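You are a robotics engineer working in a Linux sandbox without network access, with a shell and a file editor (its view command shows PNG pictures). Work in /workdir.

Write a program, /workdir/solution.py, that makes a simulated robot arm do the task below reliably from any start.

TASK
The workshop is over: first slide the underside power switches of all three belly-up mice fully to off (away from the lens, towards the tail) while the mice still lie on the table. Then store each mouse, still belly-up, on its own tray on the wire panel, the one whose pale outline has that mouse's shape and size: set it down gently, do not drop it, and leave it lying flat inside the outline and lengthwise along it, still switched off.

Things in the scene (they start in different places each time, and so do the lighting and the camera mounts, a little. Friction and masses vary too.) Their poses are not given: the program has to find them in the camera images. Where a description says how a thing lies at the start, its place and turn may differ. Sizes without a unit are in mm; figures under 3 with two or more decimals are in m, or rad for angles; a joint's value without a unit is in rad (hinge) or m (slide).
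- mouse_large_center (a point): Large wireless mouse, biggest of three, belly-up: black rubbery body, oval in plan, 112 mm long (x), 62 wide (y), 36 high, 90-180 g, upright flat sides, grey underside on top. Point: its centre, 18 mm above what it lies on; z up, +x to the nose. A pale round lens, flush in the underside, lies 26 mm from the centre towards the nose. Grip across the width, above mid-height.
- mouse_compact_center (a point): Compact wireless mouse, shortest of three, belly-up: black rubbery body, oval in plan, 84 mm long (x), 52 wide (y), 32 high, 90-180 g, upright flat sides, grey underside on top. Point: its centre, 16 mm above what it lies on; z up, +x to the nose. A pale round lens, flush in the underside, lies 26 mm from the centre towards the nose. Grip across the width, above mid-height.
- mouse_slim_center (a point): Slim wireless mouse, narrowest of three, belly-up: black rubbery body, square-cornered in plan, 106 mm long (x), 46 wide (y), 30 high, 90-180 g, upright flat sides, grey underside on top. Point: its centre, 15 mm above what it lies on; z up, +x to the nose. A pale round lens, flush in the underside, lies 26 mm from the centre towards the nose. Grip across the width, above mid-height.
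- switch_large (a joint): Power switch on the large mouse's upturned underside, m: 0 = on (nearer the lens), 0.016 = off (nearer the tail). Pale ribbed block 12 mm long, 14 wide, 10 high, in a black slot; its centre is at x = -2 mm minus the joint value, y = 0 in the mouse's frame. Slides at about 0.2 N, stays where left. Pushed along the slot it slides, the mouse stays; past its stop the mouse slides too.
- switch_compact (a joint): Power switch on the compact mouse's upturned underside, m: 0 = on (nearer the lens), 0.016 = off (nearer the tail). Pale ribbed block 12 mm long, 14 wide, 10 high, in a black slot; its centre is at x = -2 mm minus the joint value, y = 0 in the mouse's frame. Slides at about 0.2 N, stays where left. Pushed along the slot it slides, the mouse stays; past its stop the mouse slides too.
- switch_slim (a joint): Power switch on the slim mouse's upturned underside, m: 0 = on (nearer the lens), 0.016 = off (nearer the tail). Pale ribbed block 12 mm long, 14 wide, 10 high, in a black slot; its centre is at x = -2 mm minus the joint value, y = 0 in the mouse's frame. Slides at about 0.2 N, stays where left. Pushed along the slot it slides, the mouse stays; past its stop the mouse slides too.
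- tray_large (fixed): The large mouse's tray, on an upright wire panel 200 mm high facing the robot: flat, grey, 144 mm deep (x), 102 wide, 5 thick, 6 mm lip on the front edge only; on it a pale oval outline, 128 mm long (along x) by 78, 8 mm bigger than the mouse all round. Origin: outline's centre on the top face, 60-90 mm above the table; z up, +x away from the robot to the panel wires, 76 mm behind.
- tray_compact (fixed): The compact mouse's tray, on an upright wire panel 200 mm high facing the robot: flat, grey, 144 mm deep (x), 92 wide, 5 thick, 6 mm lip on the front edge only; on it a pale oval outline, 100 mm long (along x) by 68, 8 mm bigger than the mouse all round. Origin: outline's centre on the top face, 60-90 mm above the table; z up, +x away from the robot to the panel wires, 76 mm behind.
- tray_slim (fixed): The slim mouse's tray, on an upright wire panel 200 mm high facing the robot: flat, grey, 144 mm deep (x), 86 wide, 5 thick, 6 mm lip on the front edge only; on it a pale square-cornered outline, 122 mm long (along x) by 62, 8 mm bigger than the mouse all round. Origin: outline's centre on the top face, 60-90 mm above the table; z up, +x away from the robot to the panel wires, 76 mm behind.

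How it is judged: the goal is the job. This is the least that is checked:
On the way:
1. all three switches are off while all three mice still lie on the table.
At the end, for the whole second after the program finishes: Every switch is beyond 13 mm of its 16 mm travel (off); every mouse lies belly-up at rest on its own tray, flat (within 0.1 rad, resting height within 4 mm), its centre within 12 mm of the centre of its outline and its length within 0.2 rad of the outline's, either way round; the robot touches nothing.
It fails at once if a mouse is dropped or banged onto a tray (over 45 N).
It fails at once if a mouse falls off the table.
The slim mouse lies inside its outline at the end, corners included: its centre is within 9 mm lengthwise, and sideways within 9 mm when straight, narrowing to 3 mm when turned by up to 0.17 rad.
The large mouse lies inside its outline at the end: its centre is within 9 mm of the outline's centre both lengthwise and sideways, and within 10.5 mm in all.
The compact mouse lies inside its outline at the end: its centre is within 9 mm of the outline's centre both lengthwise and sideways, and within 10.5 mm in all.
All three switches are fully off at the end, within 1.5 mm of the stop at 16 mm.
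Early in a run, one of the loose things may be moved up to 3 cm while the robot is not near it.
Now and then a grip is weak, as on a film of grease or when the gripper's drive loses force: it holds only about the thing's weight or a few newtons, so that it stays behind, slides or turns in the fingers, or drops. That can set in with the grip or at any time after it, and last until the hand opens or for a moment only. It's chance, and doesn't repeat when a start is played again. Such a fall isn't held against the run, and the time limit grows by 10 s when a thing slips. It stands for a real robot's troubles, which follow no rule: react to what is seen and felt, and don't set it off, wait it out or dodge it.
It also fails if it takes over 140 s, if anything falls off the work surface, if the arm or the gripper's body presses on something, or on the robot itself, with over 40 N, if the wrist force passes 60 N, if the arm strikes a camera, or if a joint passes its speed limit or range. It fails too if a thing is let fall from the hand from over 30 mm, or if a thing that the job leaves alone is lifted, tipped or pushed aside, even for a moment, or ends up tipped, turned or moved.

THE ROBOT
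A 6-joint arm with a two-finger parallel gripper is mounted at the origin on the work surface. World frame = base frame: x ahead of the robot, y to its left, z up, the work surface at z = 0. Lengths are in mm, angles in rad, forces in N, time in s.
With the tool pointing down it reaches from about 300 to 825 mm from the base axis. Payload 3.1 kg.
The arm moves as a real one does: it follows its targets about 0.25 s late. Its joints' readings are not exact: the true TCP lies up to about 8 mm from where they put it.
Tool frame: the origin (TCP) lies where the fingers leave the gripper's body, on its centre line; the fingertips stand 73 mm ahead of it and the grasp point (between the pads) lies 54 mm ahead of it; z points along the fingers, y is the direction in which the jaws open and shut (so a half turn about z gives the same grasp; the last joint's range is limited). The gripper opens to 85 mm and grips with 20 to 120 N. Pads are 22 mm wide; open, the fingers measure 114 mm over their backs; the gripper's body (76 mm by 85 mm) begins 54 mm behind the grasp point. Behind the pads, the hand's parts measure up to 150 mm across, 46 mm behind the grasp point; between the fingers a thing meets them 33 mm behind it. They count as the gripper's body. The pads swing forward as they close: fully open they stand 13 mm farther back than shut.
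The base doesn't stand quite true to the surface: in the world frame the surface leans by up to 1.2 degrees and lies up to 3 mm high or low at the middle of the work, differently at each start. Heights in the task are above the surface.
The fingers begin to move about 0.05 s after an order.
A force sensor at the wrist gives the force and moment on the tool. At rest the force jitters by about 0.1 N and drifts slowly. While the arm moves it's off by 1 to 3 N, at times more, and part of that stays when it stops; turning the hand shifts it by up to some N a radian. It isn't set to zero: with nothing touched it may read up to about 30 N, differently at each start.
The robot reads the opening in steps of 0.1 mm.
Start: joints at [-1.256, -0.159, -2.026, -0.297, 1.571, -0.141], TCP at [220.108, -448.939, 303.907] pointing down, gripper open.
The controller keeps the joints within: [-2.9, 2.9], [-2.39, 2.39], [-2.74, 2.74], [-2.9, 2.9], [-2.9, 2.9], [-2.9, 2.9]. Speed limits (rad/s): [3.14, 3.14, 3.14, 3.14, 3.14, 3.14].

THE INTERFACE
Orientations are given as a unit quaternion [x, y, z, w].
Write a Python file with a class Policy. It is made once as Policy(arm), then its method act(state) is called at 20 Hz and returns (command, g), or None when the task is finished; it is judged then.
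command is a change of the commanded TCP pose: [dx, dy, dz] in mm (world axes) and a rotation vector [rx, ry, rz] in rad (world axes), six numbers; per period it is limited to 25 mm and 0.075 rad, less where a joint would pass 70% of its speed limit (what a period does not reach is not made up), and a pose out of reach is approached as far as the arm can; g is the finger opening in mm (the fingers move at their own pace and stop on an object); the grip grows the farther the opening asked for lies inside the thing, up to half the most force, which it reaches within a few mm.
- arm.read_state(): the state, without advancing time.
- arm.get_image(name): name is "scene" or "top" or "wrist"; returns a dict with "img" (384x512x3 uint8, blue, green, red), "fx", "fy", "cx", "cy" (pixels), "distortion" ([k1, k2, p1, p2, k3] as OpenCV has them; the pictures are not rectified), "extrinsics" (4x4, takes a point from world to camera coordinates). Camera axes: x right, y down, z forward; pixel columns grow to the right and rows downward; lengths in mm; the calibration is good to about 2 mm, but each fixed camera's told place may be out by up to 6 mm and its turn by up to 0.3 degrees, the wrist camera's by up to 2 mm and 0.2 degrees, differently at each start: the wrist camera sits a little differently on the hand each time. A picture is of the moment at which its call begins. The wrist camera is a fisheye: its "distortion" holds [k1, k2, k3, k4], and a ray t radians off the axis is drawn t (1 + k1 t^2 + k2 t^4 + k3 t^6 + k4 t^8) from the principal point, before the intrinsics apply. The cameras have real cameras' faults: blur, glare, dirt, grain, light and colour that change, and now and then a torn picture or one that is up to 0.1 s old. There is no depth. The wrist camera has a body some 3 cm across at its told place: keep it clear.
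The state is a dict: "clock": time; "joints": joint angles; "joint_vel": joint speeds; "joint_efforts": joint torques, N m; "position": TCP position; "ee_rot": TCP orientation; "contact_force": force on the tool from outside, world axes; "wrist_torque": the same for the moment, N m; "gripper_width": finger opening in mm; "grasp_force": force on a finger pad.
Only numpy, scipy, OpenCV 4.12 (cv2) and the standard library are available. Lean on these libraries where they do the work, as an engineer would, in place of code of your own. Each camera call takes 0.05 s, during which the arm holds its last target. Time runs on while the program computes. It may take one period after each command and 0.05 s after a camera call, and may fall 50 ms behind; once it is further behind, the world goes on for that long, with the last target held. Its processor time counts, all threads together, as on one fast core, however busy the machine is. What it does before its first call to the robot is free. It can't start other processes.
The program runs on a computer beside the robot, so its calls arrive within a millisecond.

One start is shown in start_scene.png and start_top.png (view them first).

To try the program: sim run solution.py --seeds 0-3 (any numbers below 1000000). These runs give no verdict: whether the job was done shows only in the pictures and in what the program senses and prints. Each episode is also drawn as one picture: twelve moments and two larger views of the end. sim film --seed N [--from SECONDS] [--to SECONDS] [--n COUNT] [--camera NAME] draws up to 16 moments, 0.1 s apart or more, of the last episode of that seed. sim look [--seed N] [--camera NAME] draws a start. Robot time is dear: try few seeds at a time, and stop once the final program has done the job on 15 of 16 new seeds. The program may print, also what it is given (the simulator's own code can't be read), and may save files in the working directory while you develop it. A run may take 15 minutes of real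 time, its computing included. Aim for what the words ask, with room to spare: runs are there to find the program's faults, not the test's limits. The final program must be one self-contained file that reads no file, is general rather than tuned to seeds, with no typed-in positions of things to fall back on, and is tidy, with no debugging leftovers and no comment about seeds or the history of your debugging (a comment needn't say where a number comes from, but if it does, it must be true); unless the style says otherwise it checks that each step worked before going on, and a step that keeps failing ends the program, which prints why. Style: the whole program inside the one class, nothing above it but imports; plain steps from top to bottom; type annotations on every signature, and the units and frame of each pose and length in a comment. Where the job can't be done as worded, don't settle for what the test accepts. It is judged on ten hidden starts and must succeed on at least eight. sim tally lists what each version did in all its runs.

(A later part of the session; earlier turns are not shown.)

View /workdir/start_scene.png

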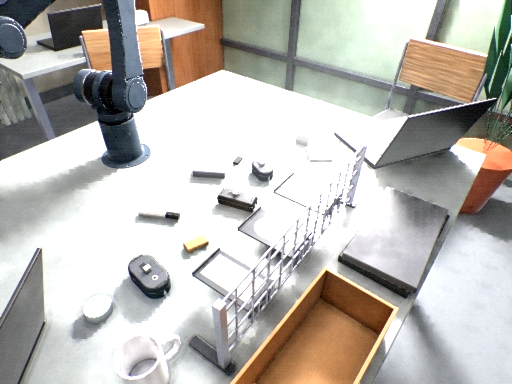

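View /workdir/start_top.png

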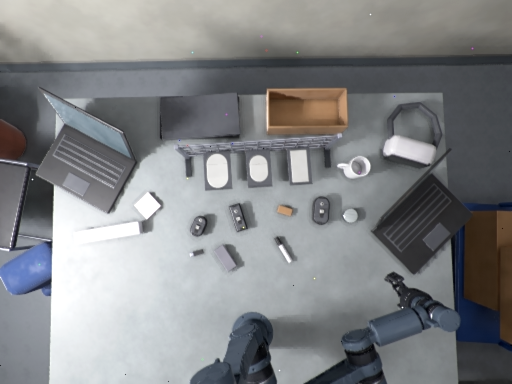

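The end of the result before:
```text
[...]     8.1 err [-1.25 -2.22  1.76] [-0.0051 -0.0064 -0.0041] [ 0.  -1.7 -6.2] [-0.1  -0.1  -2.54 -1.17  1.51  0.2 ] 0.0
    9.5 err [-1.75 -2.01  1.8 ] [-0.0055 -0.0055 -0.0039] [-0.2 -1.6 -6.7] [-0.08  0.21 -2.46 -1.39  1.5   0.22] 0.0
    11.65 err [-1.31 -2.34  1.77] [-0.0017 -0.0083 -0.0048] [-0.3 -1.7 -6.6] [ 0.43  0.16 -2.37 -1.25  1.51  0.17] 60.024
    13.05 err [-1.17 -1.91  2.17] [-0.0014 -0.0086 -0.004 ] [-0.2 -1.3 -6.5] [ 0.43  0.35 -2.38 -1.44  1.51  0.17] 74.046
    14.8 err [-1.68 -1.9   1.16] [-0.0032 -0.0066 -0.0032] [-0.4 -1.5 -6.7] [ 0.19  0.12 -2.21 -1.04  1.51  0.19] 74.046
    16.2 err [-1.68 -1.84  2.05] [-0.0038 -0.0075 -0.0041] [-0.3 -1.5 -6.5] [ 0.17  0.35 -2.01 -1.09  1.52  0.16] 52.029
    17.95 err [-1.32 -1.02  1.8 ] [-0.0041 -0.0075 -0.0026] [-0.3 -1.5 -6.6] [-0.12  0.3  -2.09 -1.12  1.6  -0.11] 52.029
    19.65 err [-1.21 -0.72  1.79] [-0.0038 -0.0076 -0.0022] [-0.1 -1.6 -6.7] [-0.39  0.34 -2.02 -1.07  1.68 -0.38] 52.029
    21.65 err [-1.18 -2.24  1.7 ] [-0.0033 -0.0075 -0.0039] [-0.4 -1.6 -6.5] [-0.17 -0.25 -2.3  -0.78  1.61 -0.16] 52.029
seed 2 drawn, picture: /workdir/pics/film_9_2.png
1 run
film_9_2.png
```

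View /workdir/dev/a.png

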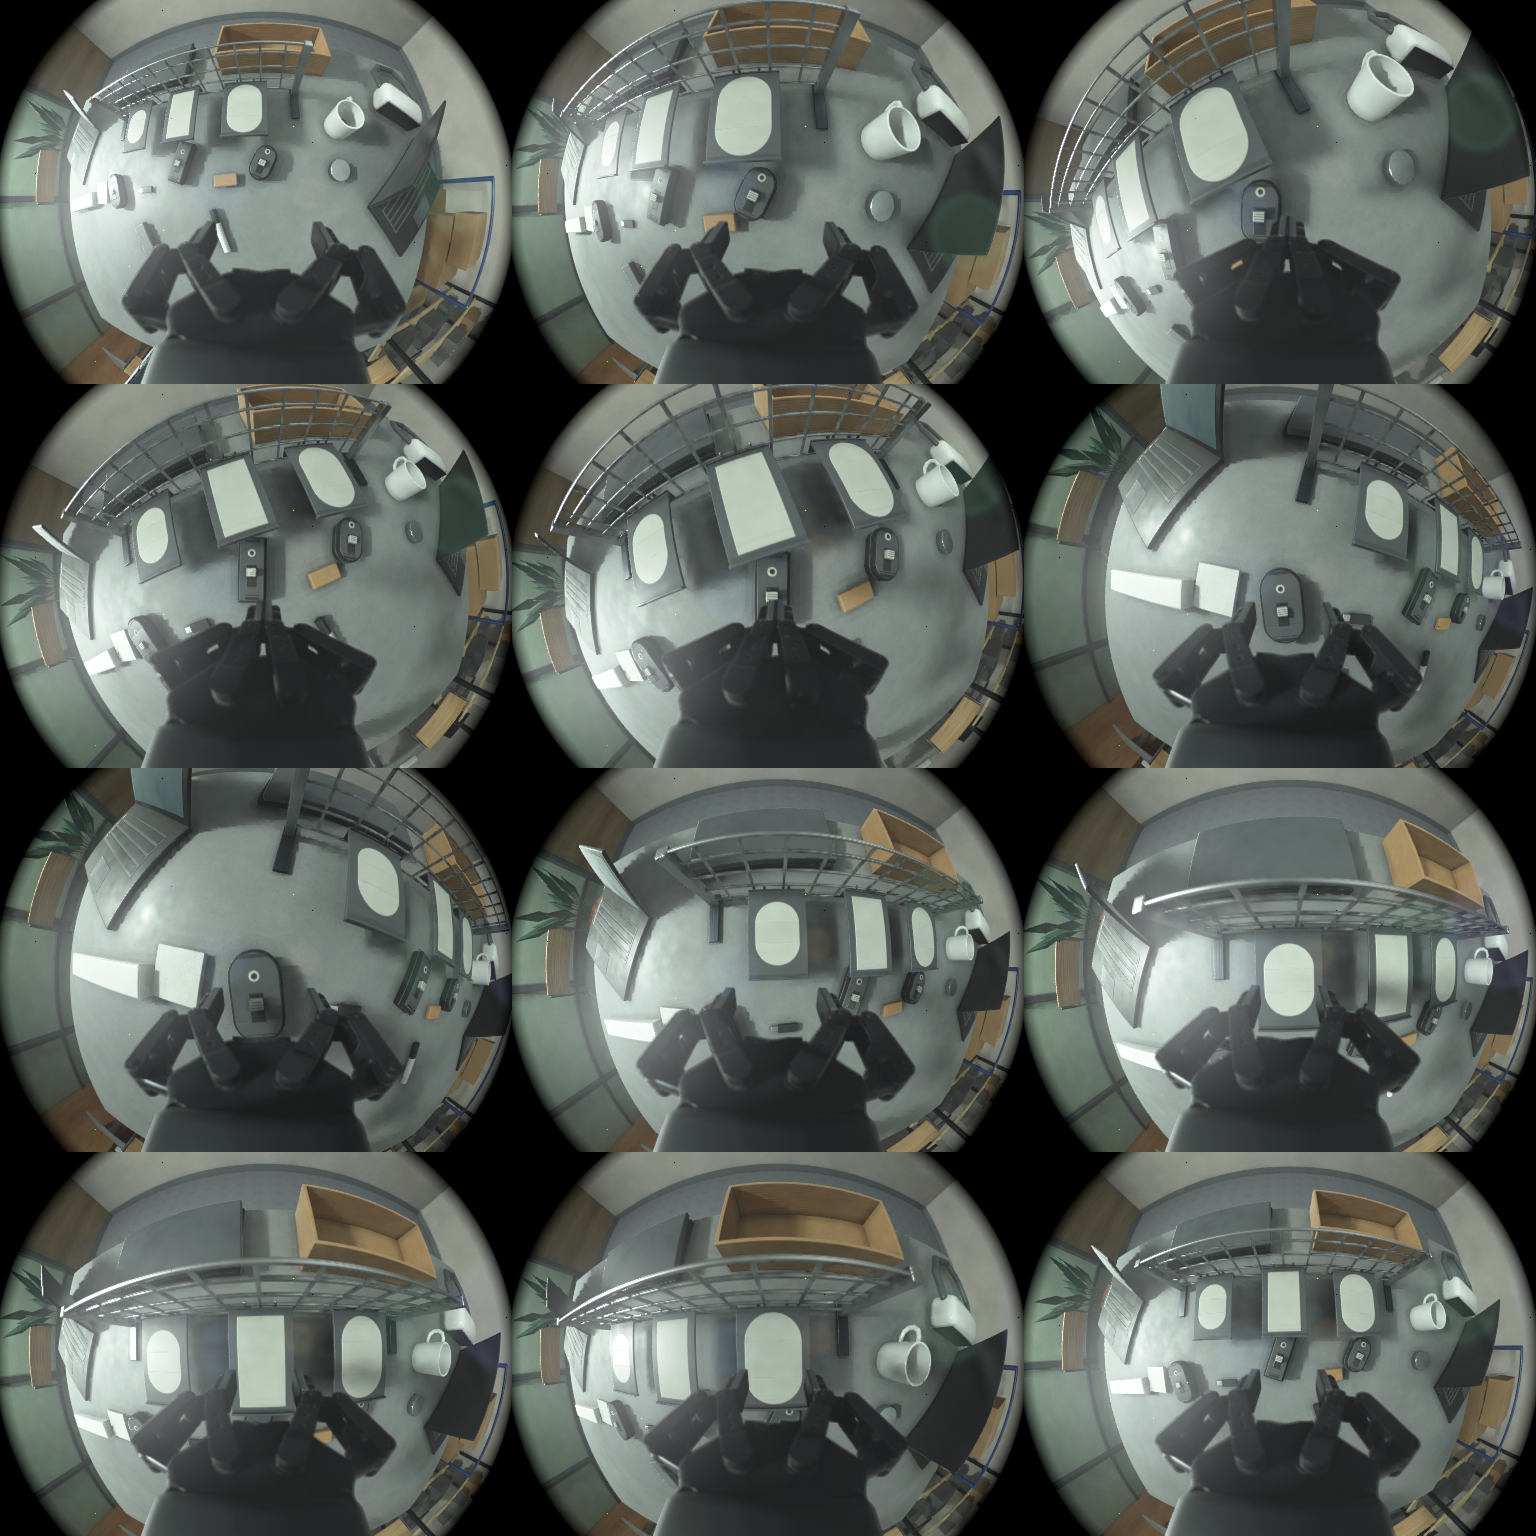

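```bash
cd /workdir; cat > dev/m3.py <<'E'
import pickle,cv2,numpy as np
log,sh=pickle.load(open('dev/p2.pkl','rb'))
ims=[]
for i in (1,2,3,4,5,6):
    im=sh[i][1][0]['img'][150:275,200:325]
    im=cv2.resize(im,None,fx=4,fy=4,interpolation=cv2.INTER_CUBIC)
    ims.append(np.clip(im*1.5,0,255).astype('u1'))
cv2.imwrite('dev/a.png',np.vstack([np.hstack(ims[i:i+3]) for i in (0,3)]))
import matplotlib
E
python3 dev/m3.py; python3 - <<'E'
import pickle,numpy as np
np.set_printoptions(precision=2,suppress=True,linewidth=150)
log,sh=pickle.load(open('/workdir/dev/p2.pkl','rb'))
for st,p,q in log[:4]+log[30:110]: print(round(st['clock'],2),p,st['position']-p,st['contact_force'],st['wrist_torque'],st['gripper_width'])
E
```

View /workdir/dev/a.png

View /workdir/pics/film_9_2.png

```text
0.0 [ 221.49 -446.91  302.14] [0. 0. 0.] [-0.18 -1.68 -6.63] [ 0.05 -0.1   0.02] 85.36200000000001
0.05 [ 221.76 -446.48  302.15] [-0.28 -0.44  0.02] [-0.24 -1.64 -6.7 ] [ 0.04 -0.1   0.03] 85.36200000000001
0.1 [ 222.56 -445.22  302.2 ] [-1.08 -1.7   0.02] [-0.13 -1.69 -6.84] [ 0.05 -0.1   0.03] 84.993
0.15 [ 223.86 -443.17  302.28] [-2.39 -3.73  0.05] [-0.34 -1.65 -6.79] [ 0.05 -0.08  0.02] 84.993
1.5 [ 352.23 -240.93  309.84] [-26.99 -43.44   1.49] [ 0.8  -2.48 -7.87] [0.13 0.05 0.01] 84.993
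1.55 [ 356.86 -233.64  310.11] [-26.2  -42.22   1.52] [ 0.29 -0.7  -7.85] [0.15 0.07 0.02] 84.993
1.6 [ 361.23 -226.76  310.37] [-25.26 -40.76   1.56] [ 0.16 -0.18 -7.23] [0.13 0.08 0.01] 84.993
1.65 [ 365.3  -220.34  310.61] [-24.16 -39.02   1.6 ] [-0.53 -1.27 -6.9 ] [0.15 0.1  0.02] 84.993
1.7 [ 369.06 -214.41  310.83] [-22.87 -36.98   1.67] [ 0.36 -2.28 -7.64] [0.14 0.1  0.01] 84.993
1.75 [ 372.48 -209.03  311.03] [-21.38 -34.59   1.72] [-0.29 -2.44 -6.98] [0.15 0.11 0.01] 84.993
1.8 [ 375.53 -204.23  311.21] [-19.67 -31.82   1.8 ] [-0.5  -1.14 -7.07] [0.14 0.11 0.02] 84.993
1.85 [ 378.18 -200.06  311.37] [-17.71 -28.6    1.88] [ 0.21 -1.25 -7.29] [0.13 0.12 0.01] 84.993
1.9 [ 380.4  -196.55  311.5 ] [-15.52 -24.92   1.96] [-0.93 -2.19 -4.53] [0.13 0.14 0.01] 84.993
1.95 [ 382.18 -193.75  311.61] [-13.46 -21.51   2.11] [-1.42 -0.53 -6.43] [0.2  0.11 0.03] 84.993
2.0 [ 383.48 -191.69  311.68] [-11.89 -18.95   2.06] [-1.65 -0.4  -6.94] [0.13 0.15 0.02] 84.993
2.05 [ 384.29 -190.43  311.73] [-10.02 -15.83   2.  ] [ 0.19 -1.81 -6.49] [0.15 0.15 0.02] 84.993
2.1 [ 384.56 -190.    311.75] [ -8.1  -12.69   2.15] [ 0.36 -1.13 -7.19] [0.15 0.15 0.02] 84.993
2.15 [ 384.56 -190.    311.75] [-6.31 -9.77  2.37] [-0.35 -1.53 -6.95] [0.14 0.15 0.01] 84.993
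2.2 [ 384.56 -190.    311.75] [-4.94 -7.49  2.53] [-0.32 -0.5  -7.11] [0.14 0.17 0.01] 84.993
2.25 [ 384.56 -190.    311.75] [-3.94 -5.84  2.68] [-0.78 -1.74 -6.45] [0.13 0.14 0.01] 84.993
2.3 [ 384.56 -190.    311.75] [-3.23 -4.66  2.79] [ 0.33 -1.38 -6.6 ] [0.14 0.16 0.01] 84.993
2.35 [ 384.56 -190.    311.75] [-2.74 -3.84  2.87] [-0.19 -1.11 -6.52] [0.13 0.18 0.01] 84.993
2.4 [ 384.56 -190.    311.75] [-2.4  -3.28  2.93] [-0.63 -1.38 -6.46] [0.14 0.17 0.01] 84.993
2.45 [ 384.56 -190.    311.75] [-2.17 -2.9   2.98] [-0.39 -1.57 -6.68] [0.13 0.17 0.01] 84.993
2.5 [ 384.56 -190.    311.75] [-2.   -2.63  3.  ] [-0.48 -1.53 -6.64] [0.12 0.18 0.01] 84.993
2.55 [ 384.56 -190.    311.75] [-1.84 -2.48  2.8 ] [-0.51 -1.66 -6.57] [ 0.11  0.18 -0.  ] 84.993
2.6 [ 384.56 -190.    311.75] [-1.75 -2.36  2.51] [-0.22 -1.53 -6.62] [ 0.13  0.17 -0.  ] 84.993
2.65 [ 384.56 -190.    311.75] [-1.66 -2.29  2.34] [-0.22 -1.49 -6.76] [0.12 0.17 0.01] 84.993
2.7 [ 384.56 -190.    311.75] [-1.59 -2.23  2.19] [-0.43 -1.69 -6.49] [ 0.13  0.18 -0.  ] 84.993
2.75 [ 384.56 -190.    311.75] [-1.54 -2.19  2.07] [-0.18 -1.41 -6.72] [ 0.12  0.17 -0.  ] 84.993
2.8 [ 384.56 -190.    311.75] [-1.5  -2.15  1.99] [-0.37 -1.49 -6.69] [0.12 0.17 0.01] 84.993
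3.1 [ 385.58 -190.    310.09] [-2.41 -2.05  3.45] [-0.31 -1.51 -6.69] [0.12 0.17 0.01] 84.993
3.15 [ 388.45 -190.    305.43] [-5.2  -2.06  8.1 ] [-0.08 -1.61 -6.35] [ 0.12  0.17 -0.  ] 84.993
3.2 [ 392.88 -190.    298.23] [-9.25 -2.07 15.01] [-0.71 -1.75 -6.02] [0.12 0.18 0.01] 84.993
3.25 [ 398.59 -190.    288.94] [-13.94  -2.09  23.14] [-1.02 -1.67 -5.88] [ 0.12  0.18 -0.  ] 84.993
3.3 [ 405.3  -190.    278.04] [-18.77  -2.09  31.45] [-0.41 -2.37 -5.63] [ 0.12  0.19 -0.01] 84.993
3.35 [ 412.72 -190.    265.99] [-23.29  -2.1   39.27] [-0.01 -2.32 -5.09] [0.12 0.2  0.  ] 84.993
3.4 [ 420.56 -190.    253.24] [-27.12  -2.13  46.21] [-0.78 -1.57 -5.41] [0.12 0.19 0.  ] 84.993
3.45 [ 428.55 -190.    240.25] [-30.19  -2.36  51.75] [-0.99 -0.53 -5.55] [0.12 0.19 0.01] 84.993
3.5 [ 436.4  -190.    227.51] [-32.28  -2.66  55.63] [-0.82 -0.89 -5.57] [0.12 0.17 0.02] 84.993
3.55 [ 443.82 -190.    215.45] [-33.27  -2.95  57.7 ] [ 0.5  -0.89 -6.16] [ 0.11  0.17 -0.  ] 84.993
3.6 [ 450.53 -190.    204.55] [-33.1   -3.19  57.79] [-0.89 -1.61 -5.79] [0.1  0.17 0.  ] 84.993
3.65 [ 456.24 -190.    195.27] [-31.76  -3.36  55.82] [ 0.18 -3.13 -6.28] [0.1  0.18 0.  ] 84.993
3.7 [ 460.67 -190.    188.06] [-29.56  -3.19  51.15] [ 0.32 -3.17 -5.56] [0.1  0.16 0.01] 84.993
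3.75 [ 463.54 -190.    183.4 ] [-26.72  -2.51  43.16] [-0.29 -1.28 -5.9 ] [0.11 0.15 0.  ] 84.993
3.8 [ 464.56 -190.    181.75] [-22.82  -1.59  32.75] [ 0.08 -0.08 -6.1 ] [0.13 0.18 0.01] 84.993
3.85 [ 464.56 -190.    181.75] [-18.15  -1.1   23.17] [-0.97 -1.42 -5.55] [ 0.11  0.18 -0.01] 84.993
3.9 [ 464.56 -190.    181.75] [-14.13  -0.78  15.92] [-0.31 -0.77 -6.47] [0.11 0.15 0.  ] 84.993
3.95 [ 464.56 -190.    181.75] [-11.13  -0.5   10.36] [ 0.84 -1.05 -6.69] [0.11 0.15 0.  ] 84.993
4.0 [ 464.56 -190.    181.75] [-8.93 -0.25  6.34] [ 0.51 -0.47 -7.07] [0.12 0.16 0.  ] 84.993
4.05 [ 464.56 -190.    181.75] [-7.33 -0.12  3.56] [ 0.98 -1.89 -7.72] [0.11 0.17 0.  ] 84.993
4.1 [ 464.56 -190.    181.75] [-5.95 -0.31  2.14] [-0.19 -1.71 -6.97] [ 0.11  0.17 -0.01] 84.993
4.15 [ 464.56 -190.    181.75] [-4.68 -0.66  1.76] [-0.77 -1.32 -6.41] [0.12 0.17 0.01] 84.993
4.2 [ 464.56 -190.    181.75] [-3.72 -0.98  1.65] [-0.43 -1.37 -6.34] [ 0.11  0.16 -0.  ] 84.993
4.25 [ 464.56 -190.    181.75] [-3.04 -1.21  1.61] [-0.16 -1.32 -6.52] [ 0.1   0.16 -0.  ] 84.993
4.3 [ 464.56 -190.    181.75] [-2.57 -1.41  1.62] [ 0.  -1.4 -6.6] [0.12 0.17 0.01] 84.993
4.35 [ 464.56 -190.    181.75] [-2.22 -1.55  1.66] [-0.37 -1.41 -6.7 ] [0.11 0.18 0.  ] 84.993
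4.4 [ 464.56 -190.    181.75] [-1.98 -1.66  1.69] [-0.39 -1.43 -6.66] [0.12 0.17 0.01] 84.993
4.45 [ 464.56 -190.    181.75] [-1.81 -1.74  1.71] [-0.17 -1.23 -6.46] [0.11 0.17 0.01] 84.993
4.5 [ 464.56 -190.    181.75] [-1.69 -1.81  1.74] [-0.35 -1.1  -6.25] [0.11 0.18 0.01] 84.993
4.8 [ 464.72 -189.84  181.16] [-1.59 -2.15  2.36] [-0.2  -1.34 -6.45] [ 0.12  0.16 -0.  ] 84.993
4.85 [ 465.18 -189.39  179.53] [-2.   -2.62  4.  ] [-0.11 -1.28 -6.58] [0.12 0.17 0.01] 79.458
4.9 [ 465.88 -188.7   177.02] [-2.61 -3.3   6.42] [-0.34 -1.51 -6.5 ] [0.12 0.18 0.01] 72.816
4.95 [ 466.78 -187.82  173.82] [-3.24 -4.14  9.32] [-0.46 -1.47 -6.7 ] [ 0.12  0.18 -0.  ] 65.805
5.0 [ 467.83 -186.79  170.08] [-3.81 -5.04 12.38] [-0.86 -1.79 -7.69] [ 0.12  0.18 -0.  ] 58.548
5.05 [ 468.97 -185.67  166.  ] [-4.25 -5.94 15.29] [-1.06 -1.43 -6.73] [0.12 0.17 0.  ] 51.168000000000006
5.1 [ 470.17 -184.49  161.75] [-4.53 -6.76 17.86] [ 0.47 -2.28 -7.44] [0.13 0.18 0.  ] 43.419000000000004
5.15 [ 471.36 -183.32  157.49] [-4.67 -7.43 19.88] [-1.01 -2.35 -6.81] [0.12 0.17 0.  ] 35.67
5.2 [ 472.51 -182.2   153.41] [-4.67 -7.9  21.2 ] [ 0.1  -1.74 -7.65] [ 0.13  0.16 -0.  ] 27.675
5.25 [ 473.55 -181.17  149.68] [-4.57 -8.11 21.67] [ 0.59 -1.02 -6.08] [0.13 0.16 0.02] 19.680000000000003
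5.3 [ 474.45 -180.29  146.47] [-4.39 -8.03 21.25] [-0.48 -1.25 -7.59] [0.15 0.15 0.  ] 11.808000000000002
5.35 [ 475.16 -179.6   143.96] [-4.12 -7.65 19.89] [ 0.02 -1.24 -7.34] [0.15 0.16 0.01] 4.182
5.4 [ 475.61 -179.15  142.33] [-3.77 -6.97 17.61] [-0.7   0.03 -6.69] [0.16 0.15 0.02] 0.12300000000000001
5.45 [ 475.78 -178.99  141.75] [-3.28 -6.   14.43] [-0.58 -1.93 -6.73] [0.17 0.14 0.01] 0.0
5.5 [ 475.78 -178.99  141.75] [-2.79 -4.96 11.04] [-1.63 -1.51 -6.96] [0.18 0.14 0.01] 0.0
5.55 [ 475.78 -178.99  141.75] [-2.43 -4.08  8.27] [-0.93 -1.14 -6.61] [0.18 0.14 0.02] 0.0
5.6 [ 475.78 -178.99  141.75] [-2.17 -3.41  6.18] [-0.45 -0.46 -6.27] [0.18 0.12 0.01] 0.0
5.65 [ 475.78 -178.99  141.75] [-1.99 -2.92  4.67] [-0.37 -1.14 -7.04] [0.18 0.14 0.02] 0.0
5.7 [ 475.78 -178.99  141.75] [-1.86 -2.59  3.66] [ 0.14 -1.5  -6.59] [0.18 0.12 0.01] 0.0
5.75 [ 475.78 -178.99  141.75] [-1.77 -2.37  2.99] [ 0.12 -1.82 -6.53] [0.18 0.12 0.01] 0.0
5.8 [ 475.78 -178.99  141.75] [-1.71 -2.23  2.54] [-0.   -1.56 -6.59] [0.17 0.13 0.02] 0.0
5.85 [ 475.78 -178.99  141.75] [-1.66 -2.14  2.26] [-0.4  -1.91 -6.4 ] [0.18 0.13 0.02] 0.0
5.9 [ 475.78 -178.99  141.75] [-1.6  -2.09  2.06] [-0.31 -1.74 -6.62] [0.18 0.14 0.  ] 0.0
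5.95 [ 475.78 -178.99  141.75] [-1.37 -2.18  2.21] [-0.45 -1.61 -6.54] [0.18 0.13 0.01] 0.0
Traceback (most recent call last):
  File "/workdir/dev/m3.py", line 9, in <module>
    import matplotlib
ModuleNotFoundError: No module named 'matplotlib'
```

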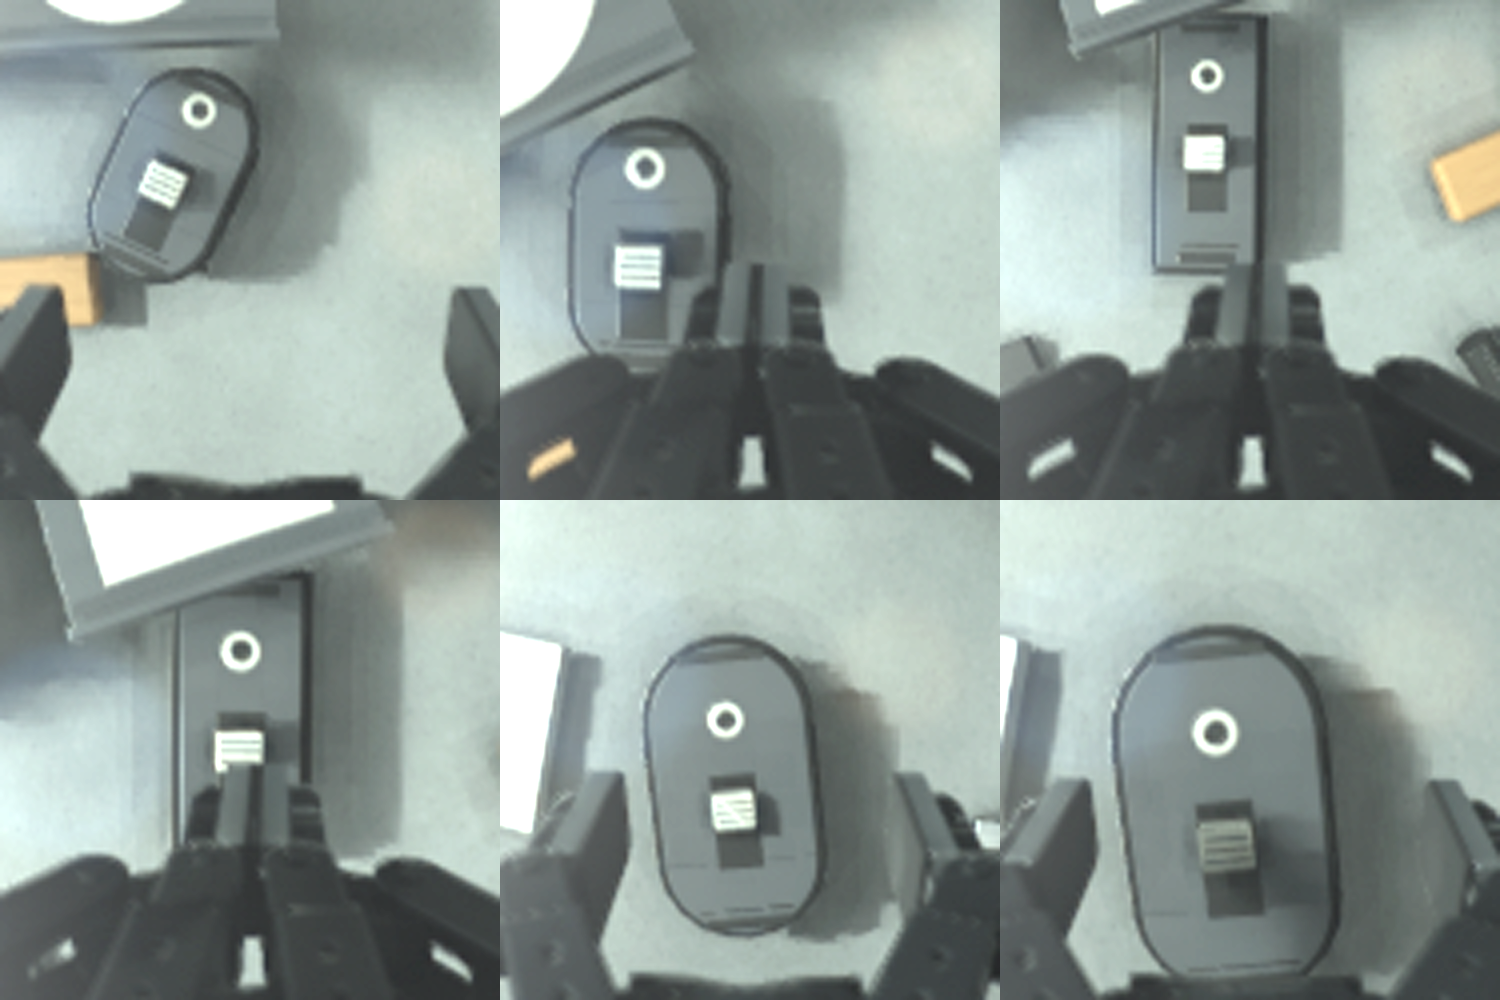

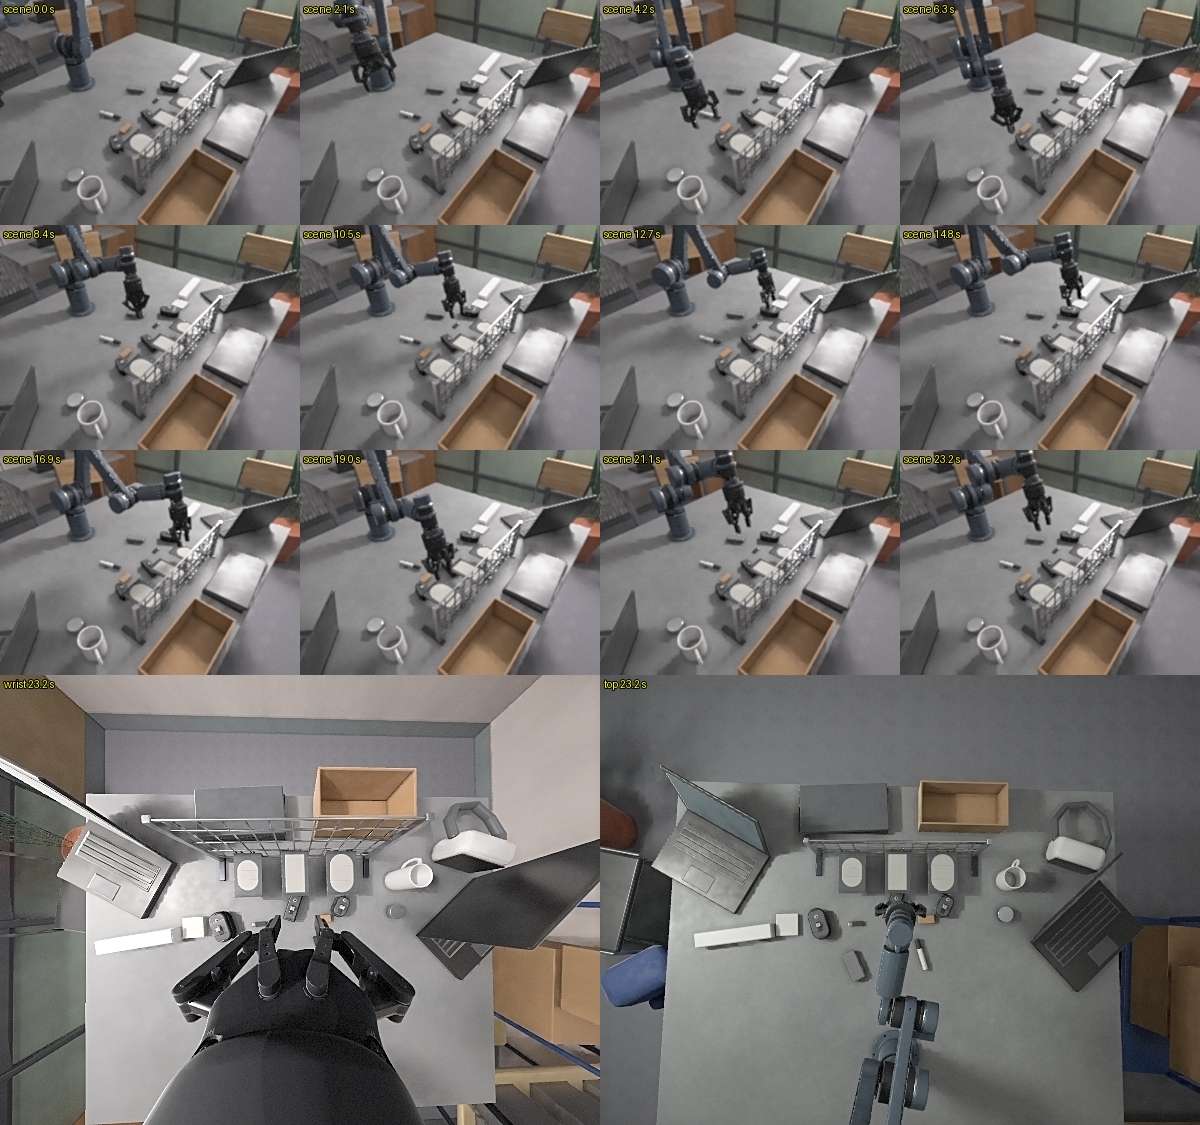

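```bash
cd /workdir; cat > dev/m4.py <<'E'
import pickle,cv2,numpy as np
from scipy.spatial.transform import Rotation as R
from scipy.optimize import least_squares
log,sh=pickle.load(open('dev/p2.pkl','rb'))
def proj(c,P):
    E=c['extrinsics'];q=P@E[:3,:3].T+E[:3,3]
    r=np.hypot(q[...,0],q[...,1])+1e-9;t=np.arctan2(r,q[...,2]);k=c['distortion'];d=t*(1+k[0]*t**2+k[1]*t**4+k[2]*t**6+k[3]*t**8)/r
    return np.stack([c['fx']*q[...,0]*d+c['cx'],c['fy']*q[...,1]*d+c['cy']],-1)
out=[]
for i,(x,y,z,a) in ((2,(505,-188,32,-.42)),(3,(515,15,30,-.3)),(6,(450,272,36,.27))):
    U,V=np.meshgrid(np.arange(70,-70,-1/6),np.arange(42,-42,-1/6),indexing='ij')
    P=np.stack([x+U*np.cos(a)-V*np.sin(a),y+U*np.sin(a)+V*np.cos(a),U*0+z],-1)
    im=np.mean([cv2.remap(c['img'],proj(c,P).astype('f4'),None,cv2.INTER_CUBIC) for c in sh[i][1]],0)
    im=np.clip(im*1.3,0,255).astype('u1'); im[::60,::6]=(0,0,255); im[::6,12::60]=(0,0,255); out.append(im)
cv2.imwrite('dev/a.png',np.hstack(out))
print({k:v for k,v in sh[0][1][0].items() if k!='img'})
J=np.array([l[0]['joints'] for l in log]);P=np.array([l[0]['position'] for l in log]);Z=np.array([R.from_quat(l[0]['ee_rot']).apply([0,0,1]) for l in log])
def f(p):
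    d,h,a,b,o,ph=p;W=P-d*Z;W[:,2]-=h
    return np.sqrt((W**2).sum(1))-np.sqrt(a+b*np.cos(J[:,2]+ph))
r=least_squares(f,[200,200,4e5,3.8e5,0,0],x_scale=[1,1,1e3,1e3,1,.01]);print(r.x,r.fun.std())
d,h,a,b,o,ph=r.x
Dmin=np.sqrt(a+b*np.cos(-2.72+ph))
for t in (0,.2,.3,.4):
    print(t,[round(np.sqrt(max(0,Dmin**2-(z+(d+54)*np.cos(t)-h)**2))+(d+54)*np.sin(t)) for z in (25,60,100,150)])
E
python3 dev/m4.py
```

View /workdir/dev/a.png

```text
{'fx': 171.144, 'fy': 171.44000000000003, 'cx': 267.636, 'cy': 191.804, 'distortion': array([-0.0184 , -0.00655,  0.00138, -0.0001 ]), 'extrinsics': array([[-4.52554998e-03, -9.99981472e-01,  4.07134342e-03,
        -1.96676417e+02],
       [-9.99972949e-01,  4.50182893e-03, -5.81676178e-03,
         4.36072922e+02],
       [ 5.79832551e-03, -4.09755733e-03, -9.99974794e-01,
         3.99387266e+02],
       [ 0.00000000e+00,  0.00000000e+00,  0.00000000e+00,
         1.00000000e+00]])}
[2.57268105e+02 3.11833306e+02 4.60018947e+05 3.79674313e+05
 0.00000000e+00 4.98435667e-02] 3.025918598760989
0 [348, 344, 334, 315]
0.2 [410, 407, 398, 380]
0.3 [441, 438, 430, 414]
0.4 [470, 468, 462, 447]
```

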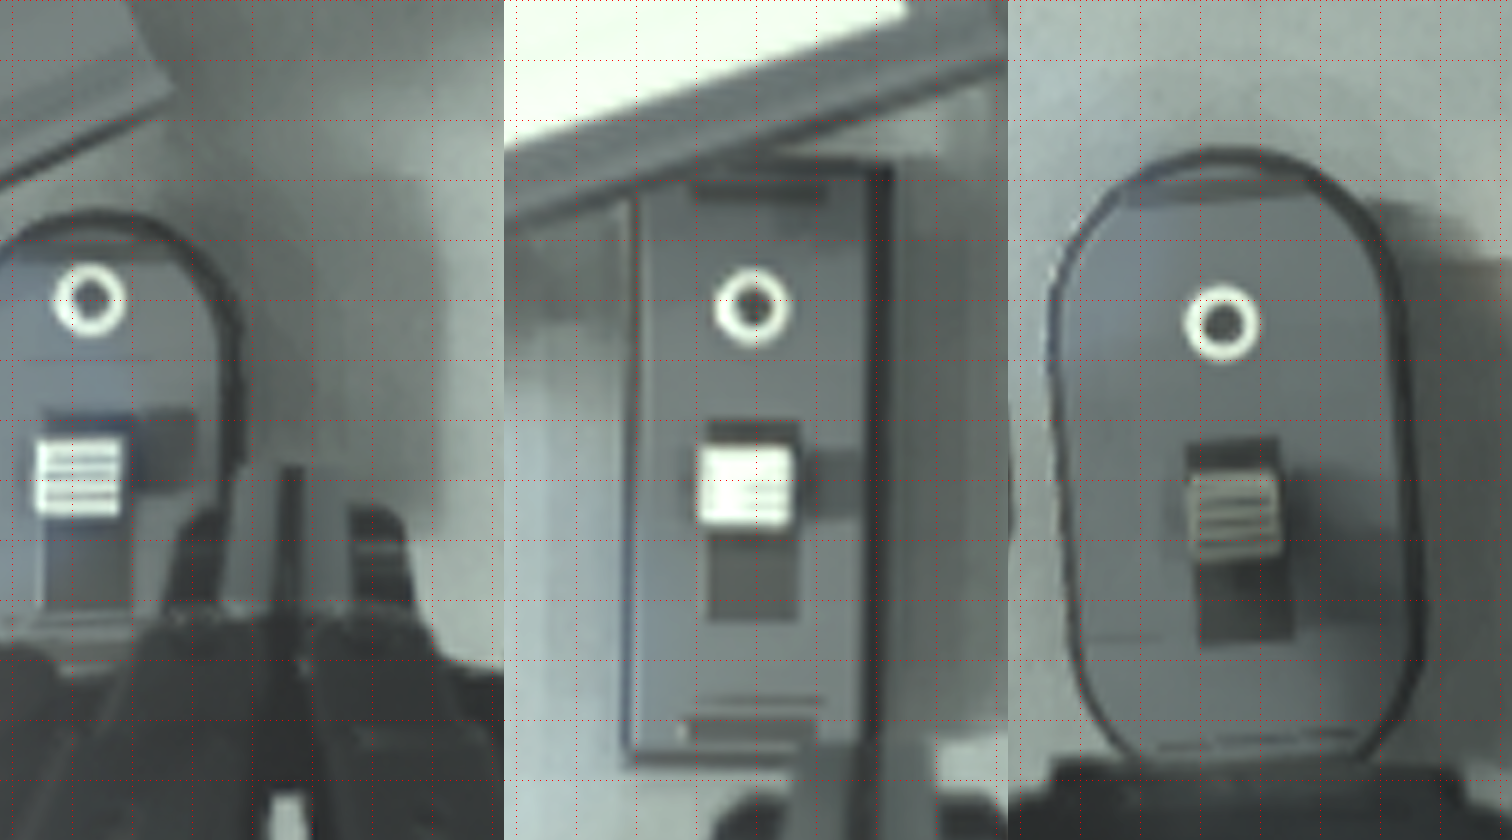

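```bash
cd /workdir; cat > dev/vis.py <<'E'
import cv2, numpy as np
from scipy.ndimage import gaussian_filter1d
from scipy.optimize import least_squares
from scipy.spatial.transform import Rotation
class V:
    MICE = {"large": (112.0, 62.0, 36.0), "compact": (84.0, 52.0, 32.0), "slim": (106.0, 46.0, 30.0)}
    RIM=2.5
    @staticmethod
    def pose(x=0.,y=0.,z=0.,yaw=0.,pitch=0.,roll=0.):
        f=np.eye(4); f[:3,:3]=Rotation.from_euler("ZYX",[yaw,pitch,roll]).as_matrix(); f[:3,3]=x,y,z; return f
    @staticmethod
    def heading(f): return float(np.arctan2(f[1,0],f[0,0]))
    @staticmethod
    def contour(length,width,oval,x=0.):
        radius=width/2 if oval else 0.0
        corners=[]
        for q,(sx,sy) in enumerate([(1,1),(-1,1),(-1,-1),(1,-1)]):
            a=np.linspace(q,q+1,12)*np.pi/2
            corners.append(np.c_[x+sx*(length/2-radius)+radius*np.cos(a), sy*(width/2-radius)+radius*np.sin(a)])
        ring=np.vstack(corners+[corners[0][:1]])
        run=np.r_[0,np.cumsum(np.linalg.norm(np.diff(ring,axis=0),axis=1))]
        at=np.linspace(0,run[-1],int(run[-1]/2),endpoint=False)
        return np.c_[np.interp(at,run,ring[:,0]),np.interp(at,run,ring[:,1])]
    def mouse_art(s,kind,travel):
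        l,w,_=s.MICE[kind]; oval=kind!="slim"
        return [(s.contour(l+12,w+12,False),.5),(s.contour(l,w,oval),.2),(s.contour(l-2*s.RIM,w-2*s.RIM,oval),.32),
                (s.contour(12,12,True,26),.9),(s.contour(6,6,True,26),.25),(s.contour(34,15,False,-10),.2),(s.contour(12,14,False,-2-travel),.8)]
    def tray_art(s,kind):
        l,w,_=s.MICE[kind]
        return [(s.contour(l+32,w+36,False),.35),(s.contour(l+16,w+16,kind!="slim"),.8)]
    @staticmethod
    def project(cam,frame,pts):
        T=cam["extrinsics"]@frame
        p=(pts.reshape(-1,3)@T[:3,:3].T+T[:3,3])[:,None]
        lens=cv2.fisheye if len(cam["distortion"])==4 else cv2
        return lens.projectPoints(p,np.zeros(3),np.zeros(3),cam["K"],cam["distortion"])[0].reshape(*pts.shape[:-1],2)
    @staticmethod
    def rectify(cam,frame,half,cell):
        n=int(half/cell)
        H=(cam["extrinsics"]@frame)[:3,[0,1,3]]@np.array([[cell,0,-n*cell],[0,cell,-n*cell],[0,0,1]])
        lens=cv2.fisheye if len(cam["distortion"])==4 else cv2
        maps=lens.initUndistortRectifyMap(cam["K"],cam["distortion"],np.linalg.inv(H),np.eye(3),(2*n+1,2*n+1),cv2.CV_32FC1)
        return cv2.remap(cam["grey"],*maps,cv2.INTER_LINEAR,borderMode=cv2.BORDER_REPLICATE)
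    @staticmethod
    def bandpass(im,fine,coarse):
        im=np.log(im+.08)
        d=cv2.GaussianBlur(im,(0,0),fine)-cv2.GaussianBlur(im,(0,0),coarse)
        return d
    def template(s,art,cell,blur,coarse):
        half=(np.abs(art[0][0]).max(0)/cell).astype(int); pad=half+10
        im=np.full((2*pad[::-1]+1)*5,art[0][1],np.float32)
        for c,v in art[1:]:
            cv2.fillPoly(im,[np.round((c/cell+pad)*5+2).astype(np.int32)],v)
        im=cv2.resize(im,None,fx=.2,fy=.2,interpolation=cv2.INTER_AREA)
        im=cv2.GaussianBlur(im,(0,0),blur/cell)
        return s.bandpass(im,.7,coarse/cell)[10:-10,10:-10]
    def match(s,cam,art,centre,reach,turns,cell,blur,coarse,count=1):
        t=s.template(art,cell,blur,coarse)
        found=[]
        view=s.bandpass(s.rectify(cam,centre,reach+75,cell),.7,coarse/cell); n=len(view)//2
        for turn in turns:
            v=cv2.warpAffine(view,cv2.getRotationMatrix2D((n,n),np.degrees(turn),1),view.shape)
            sc=cv2.matchTemplate(v,t,cv2.TM_CCOEFF_NORMED)
            mid=np.array(sc.shape[::-1])//2
            for _ in range(count):
                _,best,_,at=cv2.minMaxLoc(sc)
                cv2.circle(sc,at,int(40/cell),-1,-1)
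                found.append((best,centre@s.pose(yaw=turn)@s.pose(*((at-mid)*cell))))
        found.sort(key=lambda f:-f[0]); out=[]
        for f in found:
            if all(np.linalg.norm(f[1][:2,3]-o[1][:2,3])>40 for o in out): out.append(f)
        return out[:count]
def cam(shots):
    c=dict(shots[-1]); c["grey"]=np.median([x["img"].mean(2) for x in shots],0).astype('f4')/255
    c["K"]=np.array([[c['fx'],0,c['cx']],[0,c['fy'],c['cy']],[0,0,1]]); c['distortion']=np.array(c['distortion']); return c
E
cat > dev/t1.py <<'E'
import sys;sys.path.insert(0,'dev')
from vis import *
import pickle,time
cv2.setNumThreads(1)
v=V();co=float(sys.argv[1])
for k in range(8):
    d=pickle.load(open(f'dev/start_{k}.pkl','rb'))
    c=cam([dict(d['top'],img=i) for i in d['tops'][:3]]);t=time.time()
    print('seed',k)
    for kind in v.MICE:
        r=v.match(c,v.mouse_art(kind,0),v.pose(520,0,35),420,np.arange(-np.pi,np.pi,np.pi/18),3,2.,co,5)
        print(' ',kind.ljust(8),' '.join(f"{s:.2f}({f[0,3]:.0f},{f[1,3]:.0f},{v.heading(f):.1f})" for s,f in r))
    print(time.time()-t)
    for kind in v.MICE:
        r=v.match(c,v.tray_art(kind),v.pose(520,0,75),420,np.arange(-.4,.41,.08),3,2.,co*2,4)
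        print('  T',kind.ljust(8),' '.join(f"{s:.2f}({f[0,3]:.0f},{f[1,3]:.0f},{v.heading(f):.1f})" for s,f in r))
E
python3 dev/t1.py 6
```

```text
seed 0
  large    0.95(1092,33,-2.3) 0.72(444,-17,-0.3) 0.64(-60,112,0.7) 0.63(-77,-140,1.0) 0.57(440,-151,0.2)
  compact  0.99(1075,-59,-2.4) 0.94(454,575,-0.5) 0.58(421,276,-0.0) 0.53(463,-144,-3.0) 0.53(857,91,-2.8)
  slim     0.92(450,550,-0.5) 0.74(440,-148,0.2) 0.71(1087,-88,-2.4) 0.65(-32,-170,1.0) 0.57(857,91,-2.8)
0.6385376453399658
  T large    0.91(604,2,-0.1) 0.65(592,-150,-0.1) 0.49(507,368,-0.1) 0.48(553,369,0.0)
  T compact  1.00(338,562,-0.4) 0.89(619,159,0.0) 0.61(577,-152,-0.1) 0.59(621,-5,0.2)
  T slim     0.94(592,-153,-0.1) 0.67(865,-45,0.0) 0.57(875,74,0.1) 0.56(604,-4,-0.1)
seed 1
  large    0.84(581,-580,2.4) 0.71(-49,-221,1.2) 0.63(1111,-79,-2.4) 0.63(552,-615,2.4) 0.53(435,-45,-0.5)
  compact  0.88(-70,-151,1.0) 0.86(564,-624,2.4) 0.77(1084,156,-2.1) 0.72(407,-258,0.2) 0.69(475,563,-0.5)
  slim     0.77(-27,-232,1.2) 0.75(507,-576,2.4) 0.74(435,-45,-0.5) 0.61(-46,-92,1.0) 0.60(562,-607,2.4)
0.4669301509857178
  T large    0.93(592,-141,0.0) 0.51(604,327,0.0) 0.51(602,20,0.2) 0.49(466,335,-0.1)
  T compact  0.97(591,15,0.1) 0.62(607,171,0.0) 0.58(609,-135,-0.4) 0.52(817,-48,-0.1)
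  T slim     0.94(589,171,0.0) 0.64(865,-48,0.0) 0.57(833,70,0.1) 0.55(853,-348,0.0)
seed 2
  large    0.84(-56,112,0.7) 0.56(517,16,-0.2) 0.54(450,271,0.3) 0.52(508,-190,-0.3) 0.49(-63,-121,1.0)
  compact  1.00(567,556,-0.7) 1.00(324,566,-0.3) 0.92(-77,3,0.9) 0.82(1085,-90,-2.4) 0.82(508,-190,-0.3)
  slim     1.00(-58,-40,0.9) 0.87(-48,99,0.7) 0.84(479,564,-0.5) 0.77(268,554,-0.3) 0.69(488,-559,2.3)
0.45990896224975586
  T large    0.90(631,-150,0.0) 0.65(631,9,0.0) 0.53(648,320,0.1) 0.51(469,372,0.1)
  T compact  0.92(628,159,0.0) 0.58(613,4,0.1) 0.56(454,369,0.2) 0.56(657,315,0.1)
  T slim     0.90(628,3,0.0) 0.54(839,74,0.1) 0.52(472,366,0.0) 0.51(865,-45,0.0)
seed 3
  large    0.82(1086,3,-2.3) 0.67(486,-3,-0.2) 0.58(430,-249,-0.2) 0.57(-41,-113,1.0) 0.52(864,122,3.0)
  compact  0.88(535,555,-0.7) 0.88(426,563,-0.5) 0.82(698,556,-1.0) 0.64(-42,17,0.9) 0.57(864,119,-1.7)
  slim     1.00(429,551,-0.5) 0.87(626,559,-0.9) 0.84(-40,126,0.7) 0.71(-45,-114,1.0) 0.69(430,-249,-0.2)
0.366854190826416
  T large    0.93(628,-165,0.0) 0.47(646,-7,0.2) 0.45(516,363,0.4) 0.45(658,299,-0.1)
  T compact  0.95(631,-12,0.0) 0.63(655,144,0.0) 0.57(644,-160,-0.4) 0.51(870,-44,0.1)
  T slim     0.95(640,144,0.0) 0.71(853,-45,0.0) 0.61(685,144,0.0) 0.59(802,-44,-0.1)
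seed 4
  large    0.74(1109,34,-2.3) 0.74(1084,242,-1.9) 0.64(420,-290,-0.2) 0.57(484,-23,0.3) 0.50(391,213,-0.0)
  compact  1.00(566,571,-0.9) 0.77(1080,-165,-2.6) 0.77(1109,-17,-2.3) 0.70(609,608,-0.9) 0.70(429,562,-0.5)
  slim     0.81(1127,-0,-2.3) 0.71(1123,42,-2.3) 0.69(484,-23,0.3) 0.65(1089,157,-2.1) 0.62(670,-592,2.6)
0.5626142024993896
  T large    0.90(596,217,0.1) 0.53(603,58,0.1) 0.48(811,303,0.0) 0.48(595,372,0.0)
  T compact  0.96(617,-94,0.2) 0.63(587,60,0.1) 0.60(577,212,-0.3) 0.49(608,368,0.1)
  T slim     0.88(602,61,0.1) 0.59(811,309,0.1) 0.59(854,6,0.1) 0.58(853,-36,0.0)
seed 5
  large    1.00(1080,165,-2.1) 0.63(1108,-173,-2.6) 0.63(452,-226,0.3) 0.61(-42,-140,1.0) 0.57(407,226,0.5)
  compact  1.00(1086,176,-2.1) 1.00(536,574,-0.7) 1.00(420,595,-0.5) 0.98(721,563,-1.0) 0.94(1122,155,-2.1)
  slim     1.00(1123,-192,-2.6) 1.00(303,552,-0.3) 0.92(736,561,-1.0) 0.87(1089,-31,-2.3) 0.87(1071,180,-1.9)
0.5732104778289795
  T large    0.89(613,-45,0.0) 0.57(613,-195,0.0) 0.51(600,104,0.2) 0.48(634,273,0.0)
  T compact  0.94(614,110,0.1) 0.61(598,-198,0.0) 0.58(631,-47,0.4) 0.52(318,123,0.3)
  T slim     0.93(613,-198,0.0) 0.60(830,70,0.1) 0.58(863,376,-0.1) 0.55(859,-21,0.1)
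seed 6
  large    0.93(-73,-132,1.0) 0.69(1090,-16,-2.3) 0.60(446,-579,2.3) 0.52(443,-26,-0.3) 0.49(482,-250,0.2)
  compact  1.00(1081,-268,-2.8) 1.00(-58,40,0.7) 0.91(-37,85,0.7) 0.79(601,-557,2.4) 0.75(1074,-3,2.4)
  slim     1.00(466,561,-0.5) 1.00(-40,-141,1.0) 0.92(-81,-117,1.0) 0.65(1118,8,-2.3) 0.62(443,-26,-0.3)
0.8847565650939941
  T large    0.91(637,45,0.0) 0.50(641,198,-0.1) 0.48(829,294,0.0) 0.47(862,-42,0.0)
  T compact  0.96(631,-108,0.0) 0.62(625,201,0.0) 0.56(653,40,0.4) 0.52(812,299,0.2)
  T slim     0.93(640,201,0.0) 0.58(862,-45,0.0) 0.57(685,201,0.0) 0.55(565,126,0.0)
seed 7
  large    0.95(1118,-1,-2.3) 0.89(325,553,-0.3) 0.82(1089,240,-1.9) 0.75(416,-189,0.2) 0.54(853,128,-1.2)
  compact  0.95(-94,-158,1.0) 0.94(311,549,-0.3) 0.88(1128,134,-2.1) 0.77(1096,33,-2.3) 0.72(578,-570,2.4)
  slim     0.92(-53,-171,1.0) 0.63(433,40,-0.2) 0.57(852,131,2.8) 0.54(-51,-131,1.0) 0.54(416,-188,0.3)
0.8436486721038818
  T large    0.90(595,-30,0.1) 0.66(601,-180,0.0) 0.51(862,-42,0.0) 0.50(459,352,0.4)
  T compact  0.95(585,126,0.1) 0.61(357,561,-0.4) 0.61(586,-183,0.0) 0.58(614,-24,-0.4)
  T slim     0.92(601,-183,0.0) 0.62(869,73,0.1) 0.61(859,-45,0.0) 0.55(859,-423,0.0)
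```

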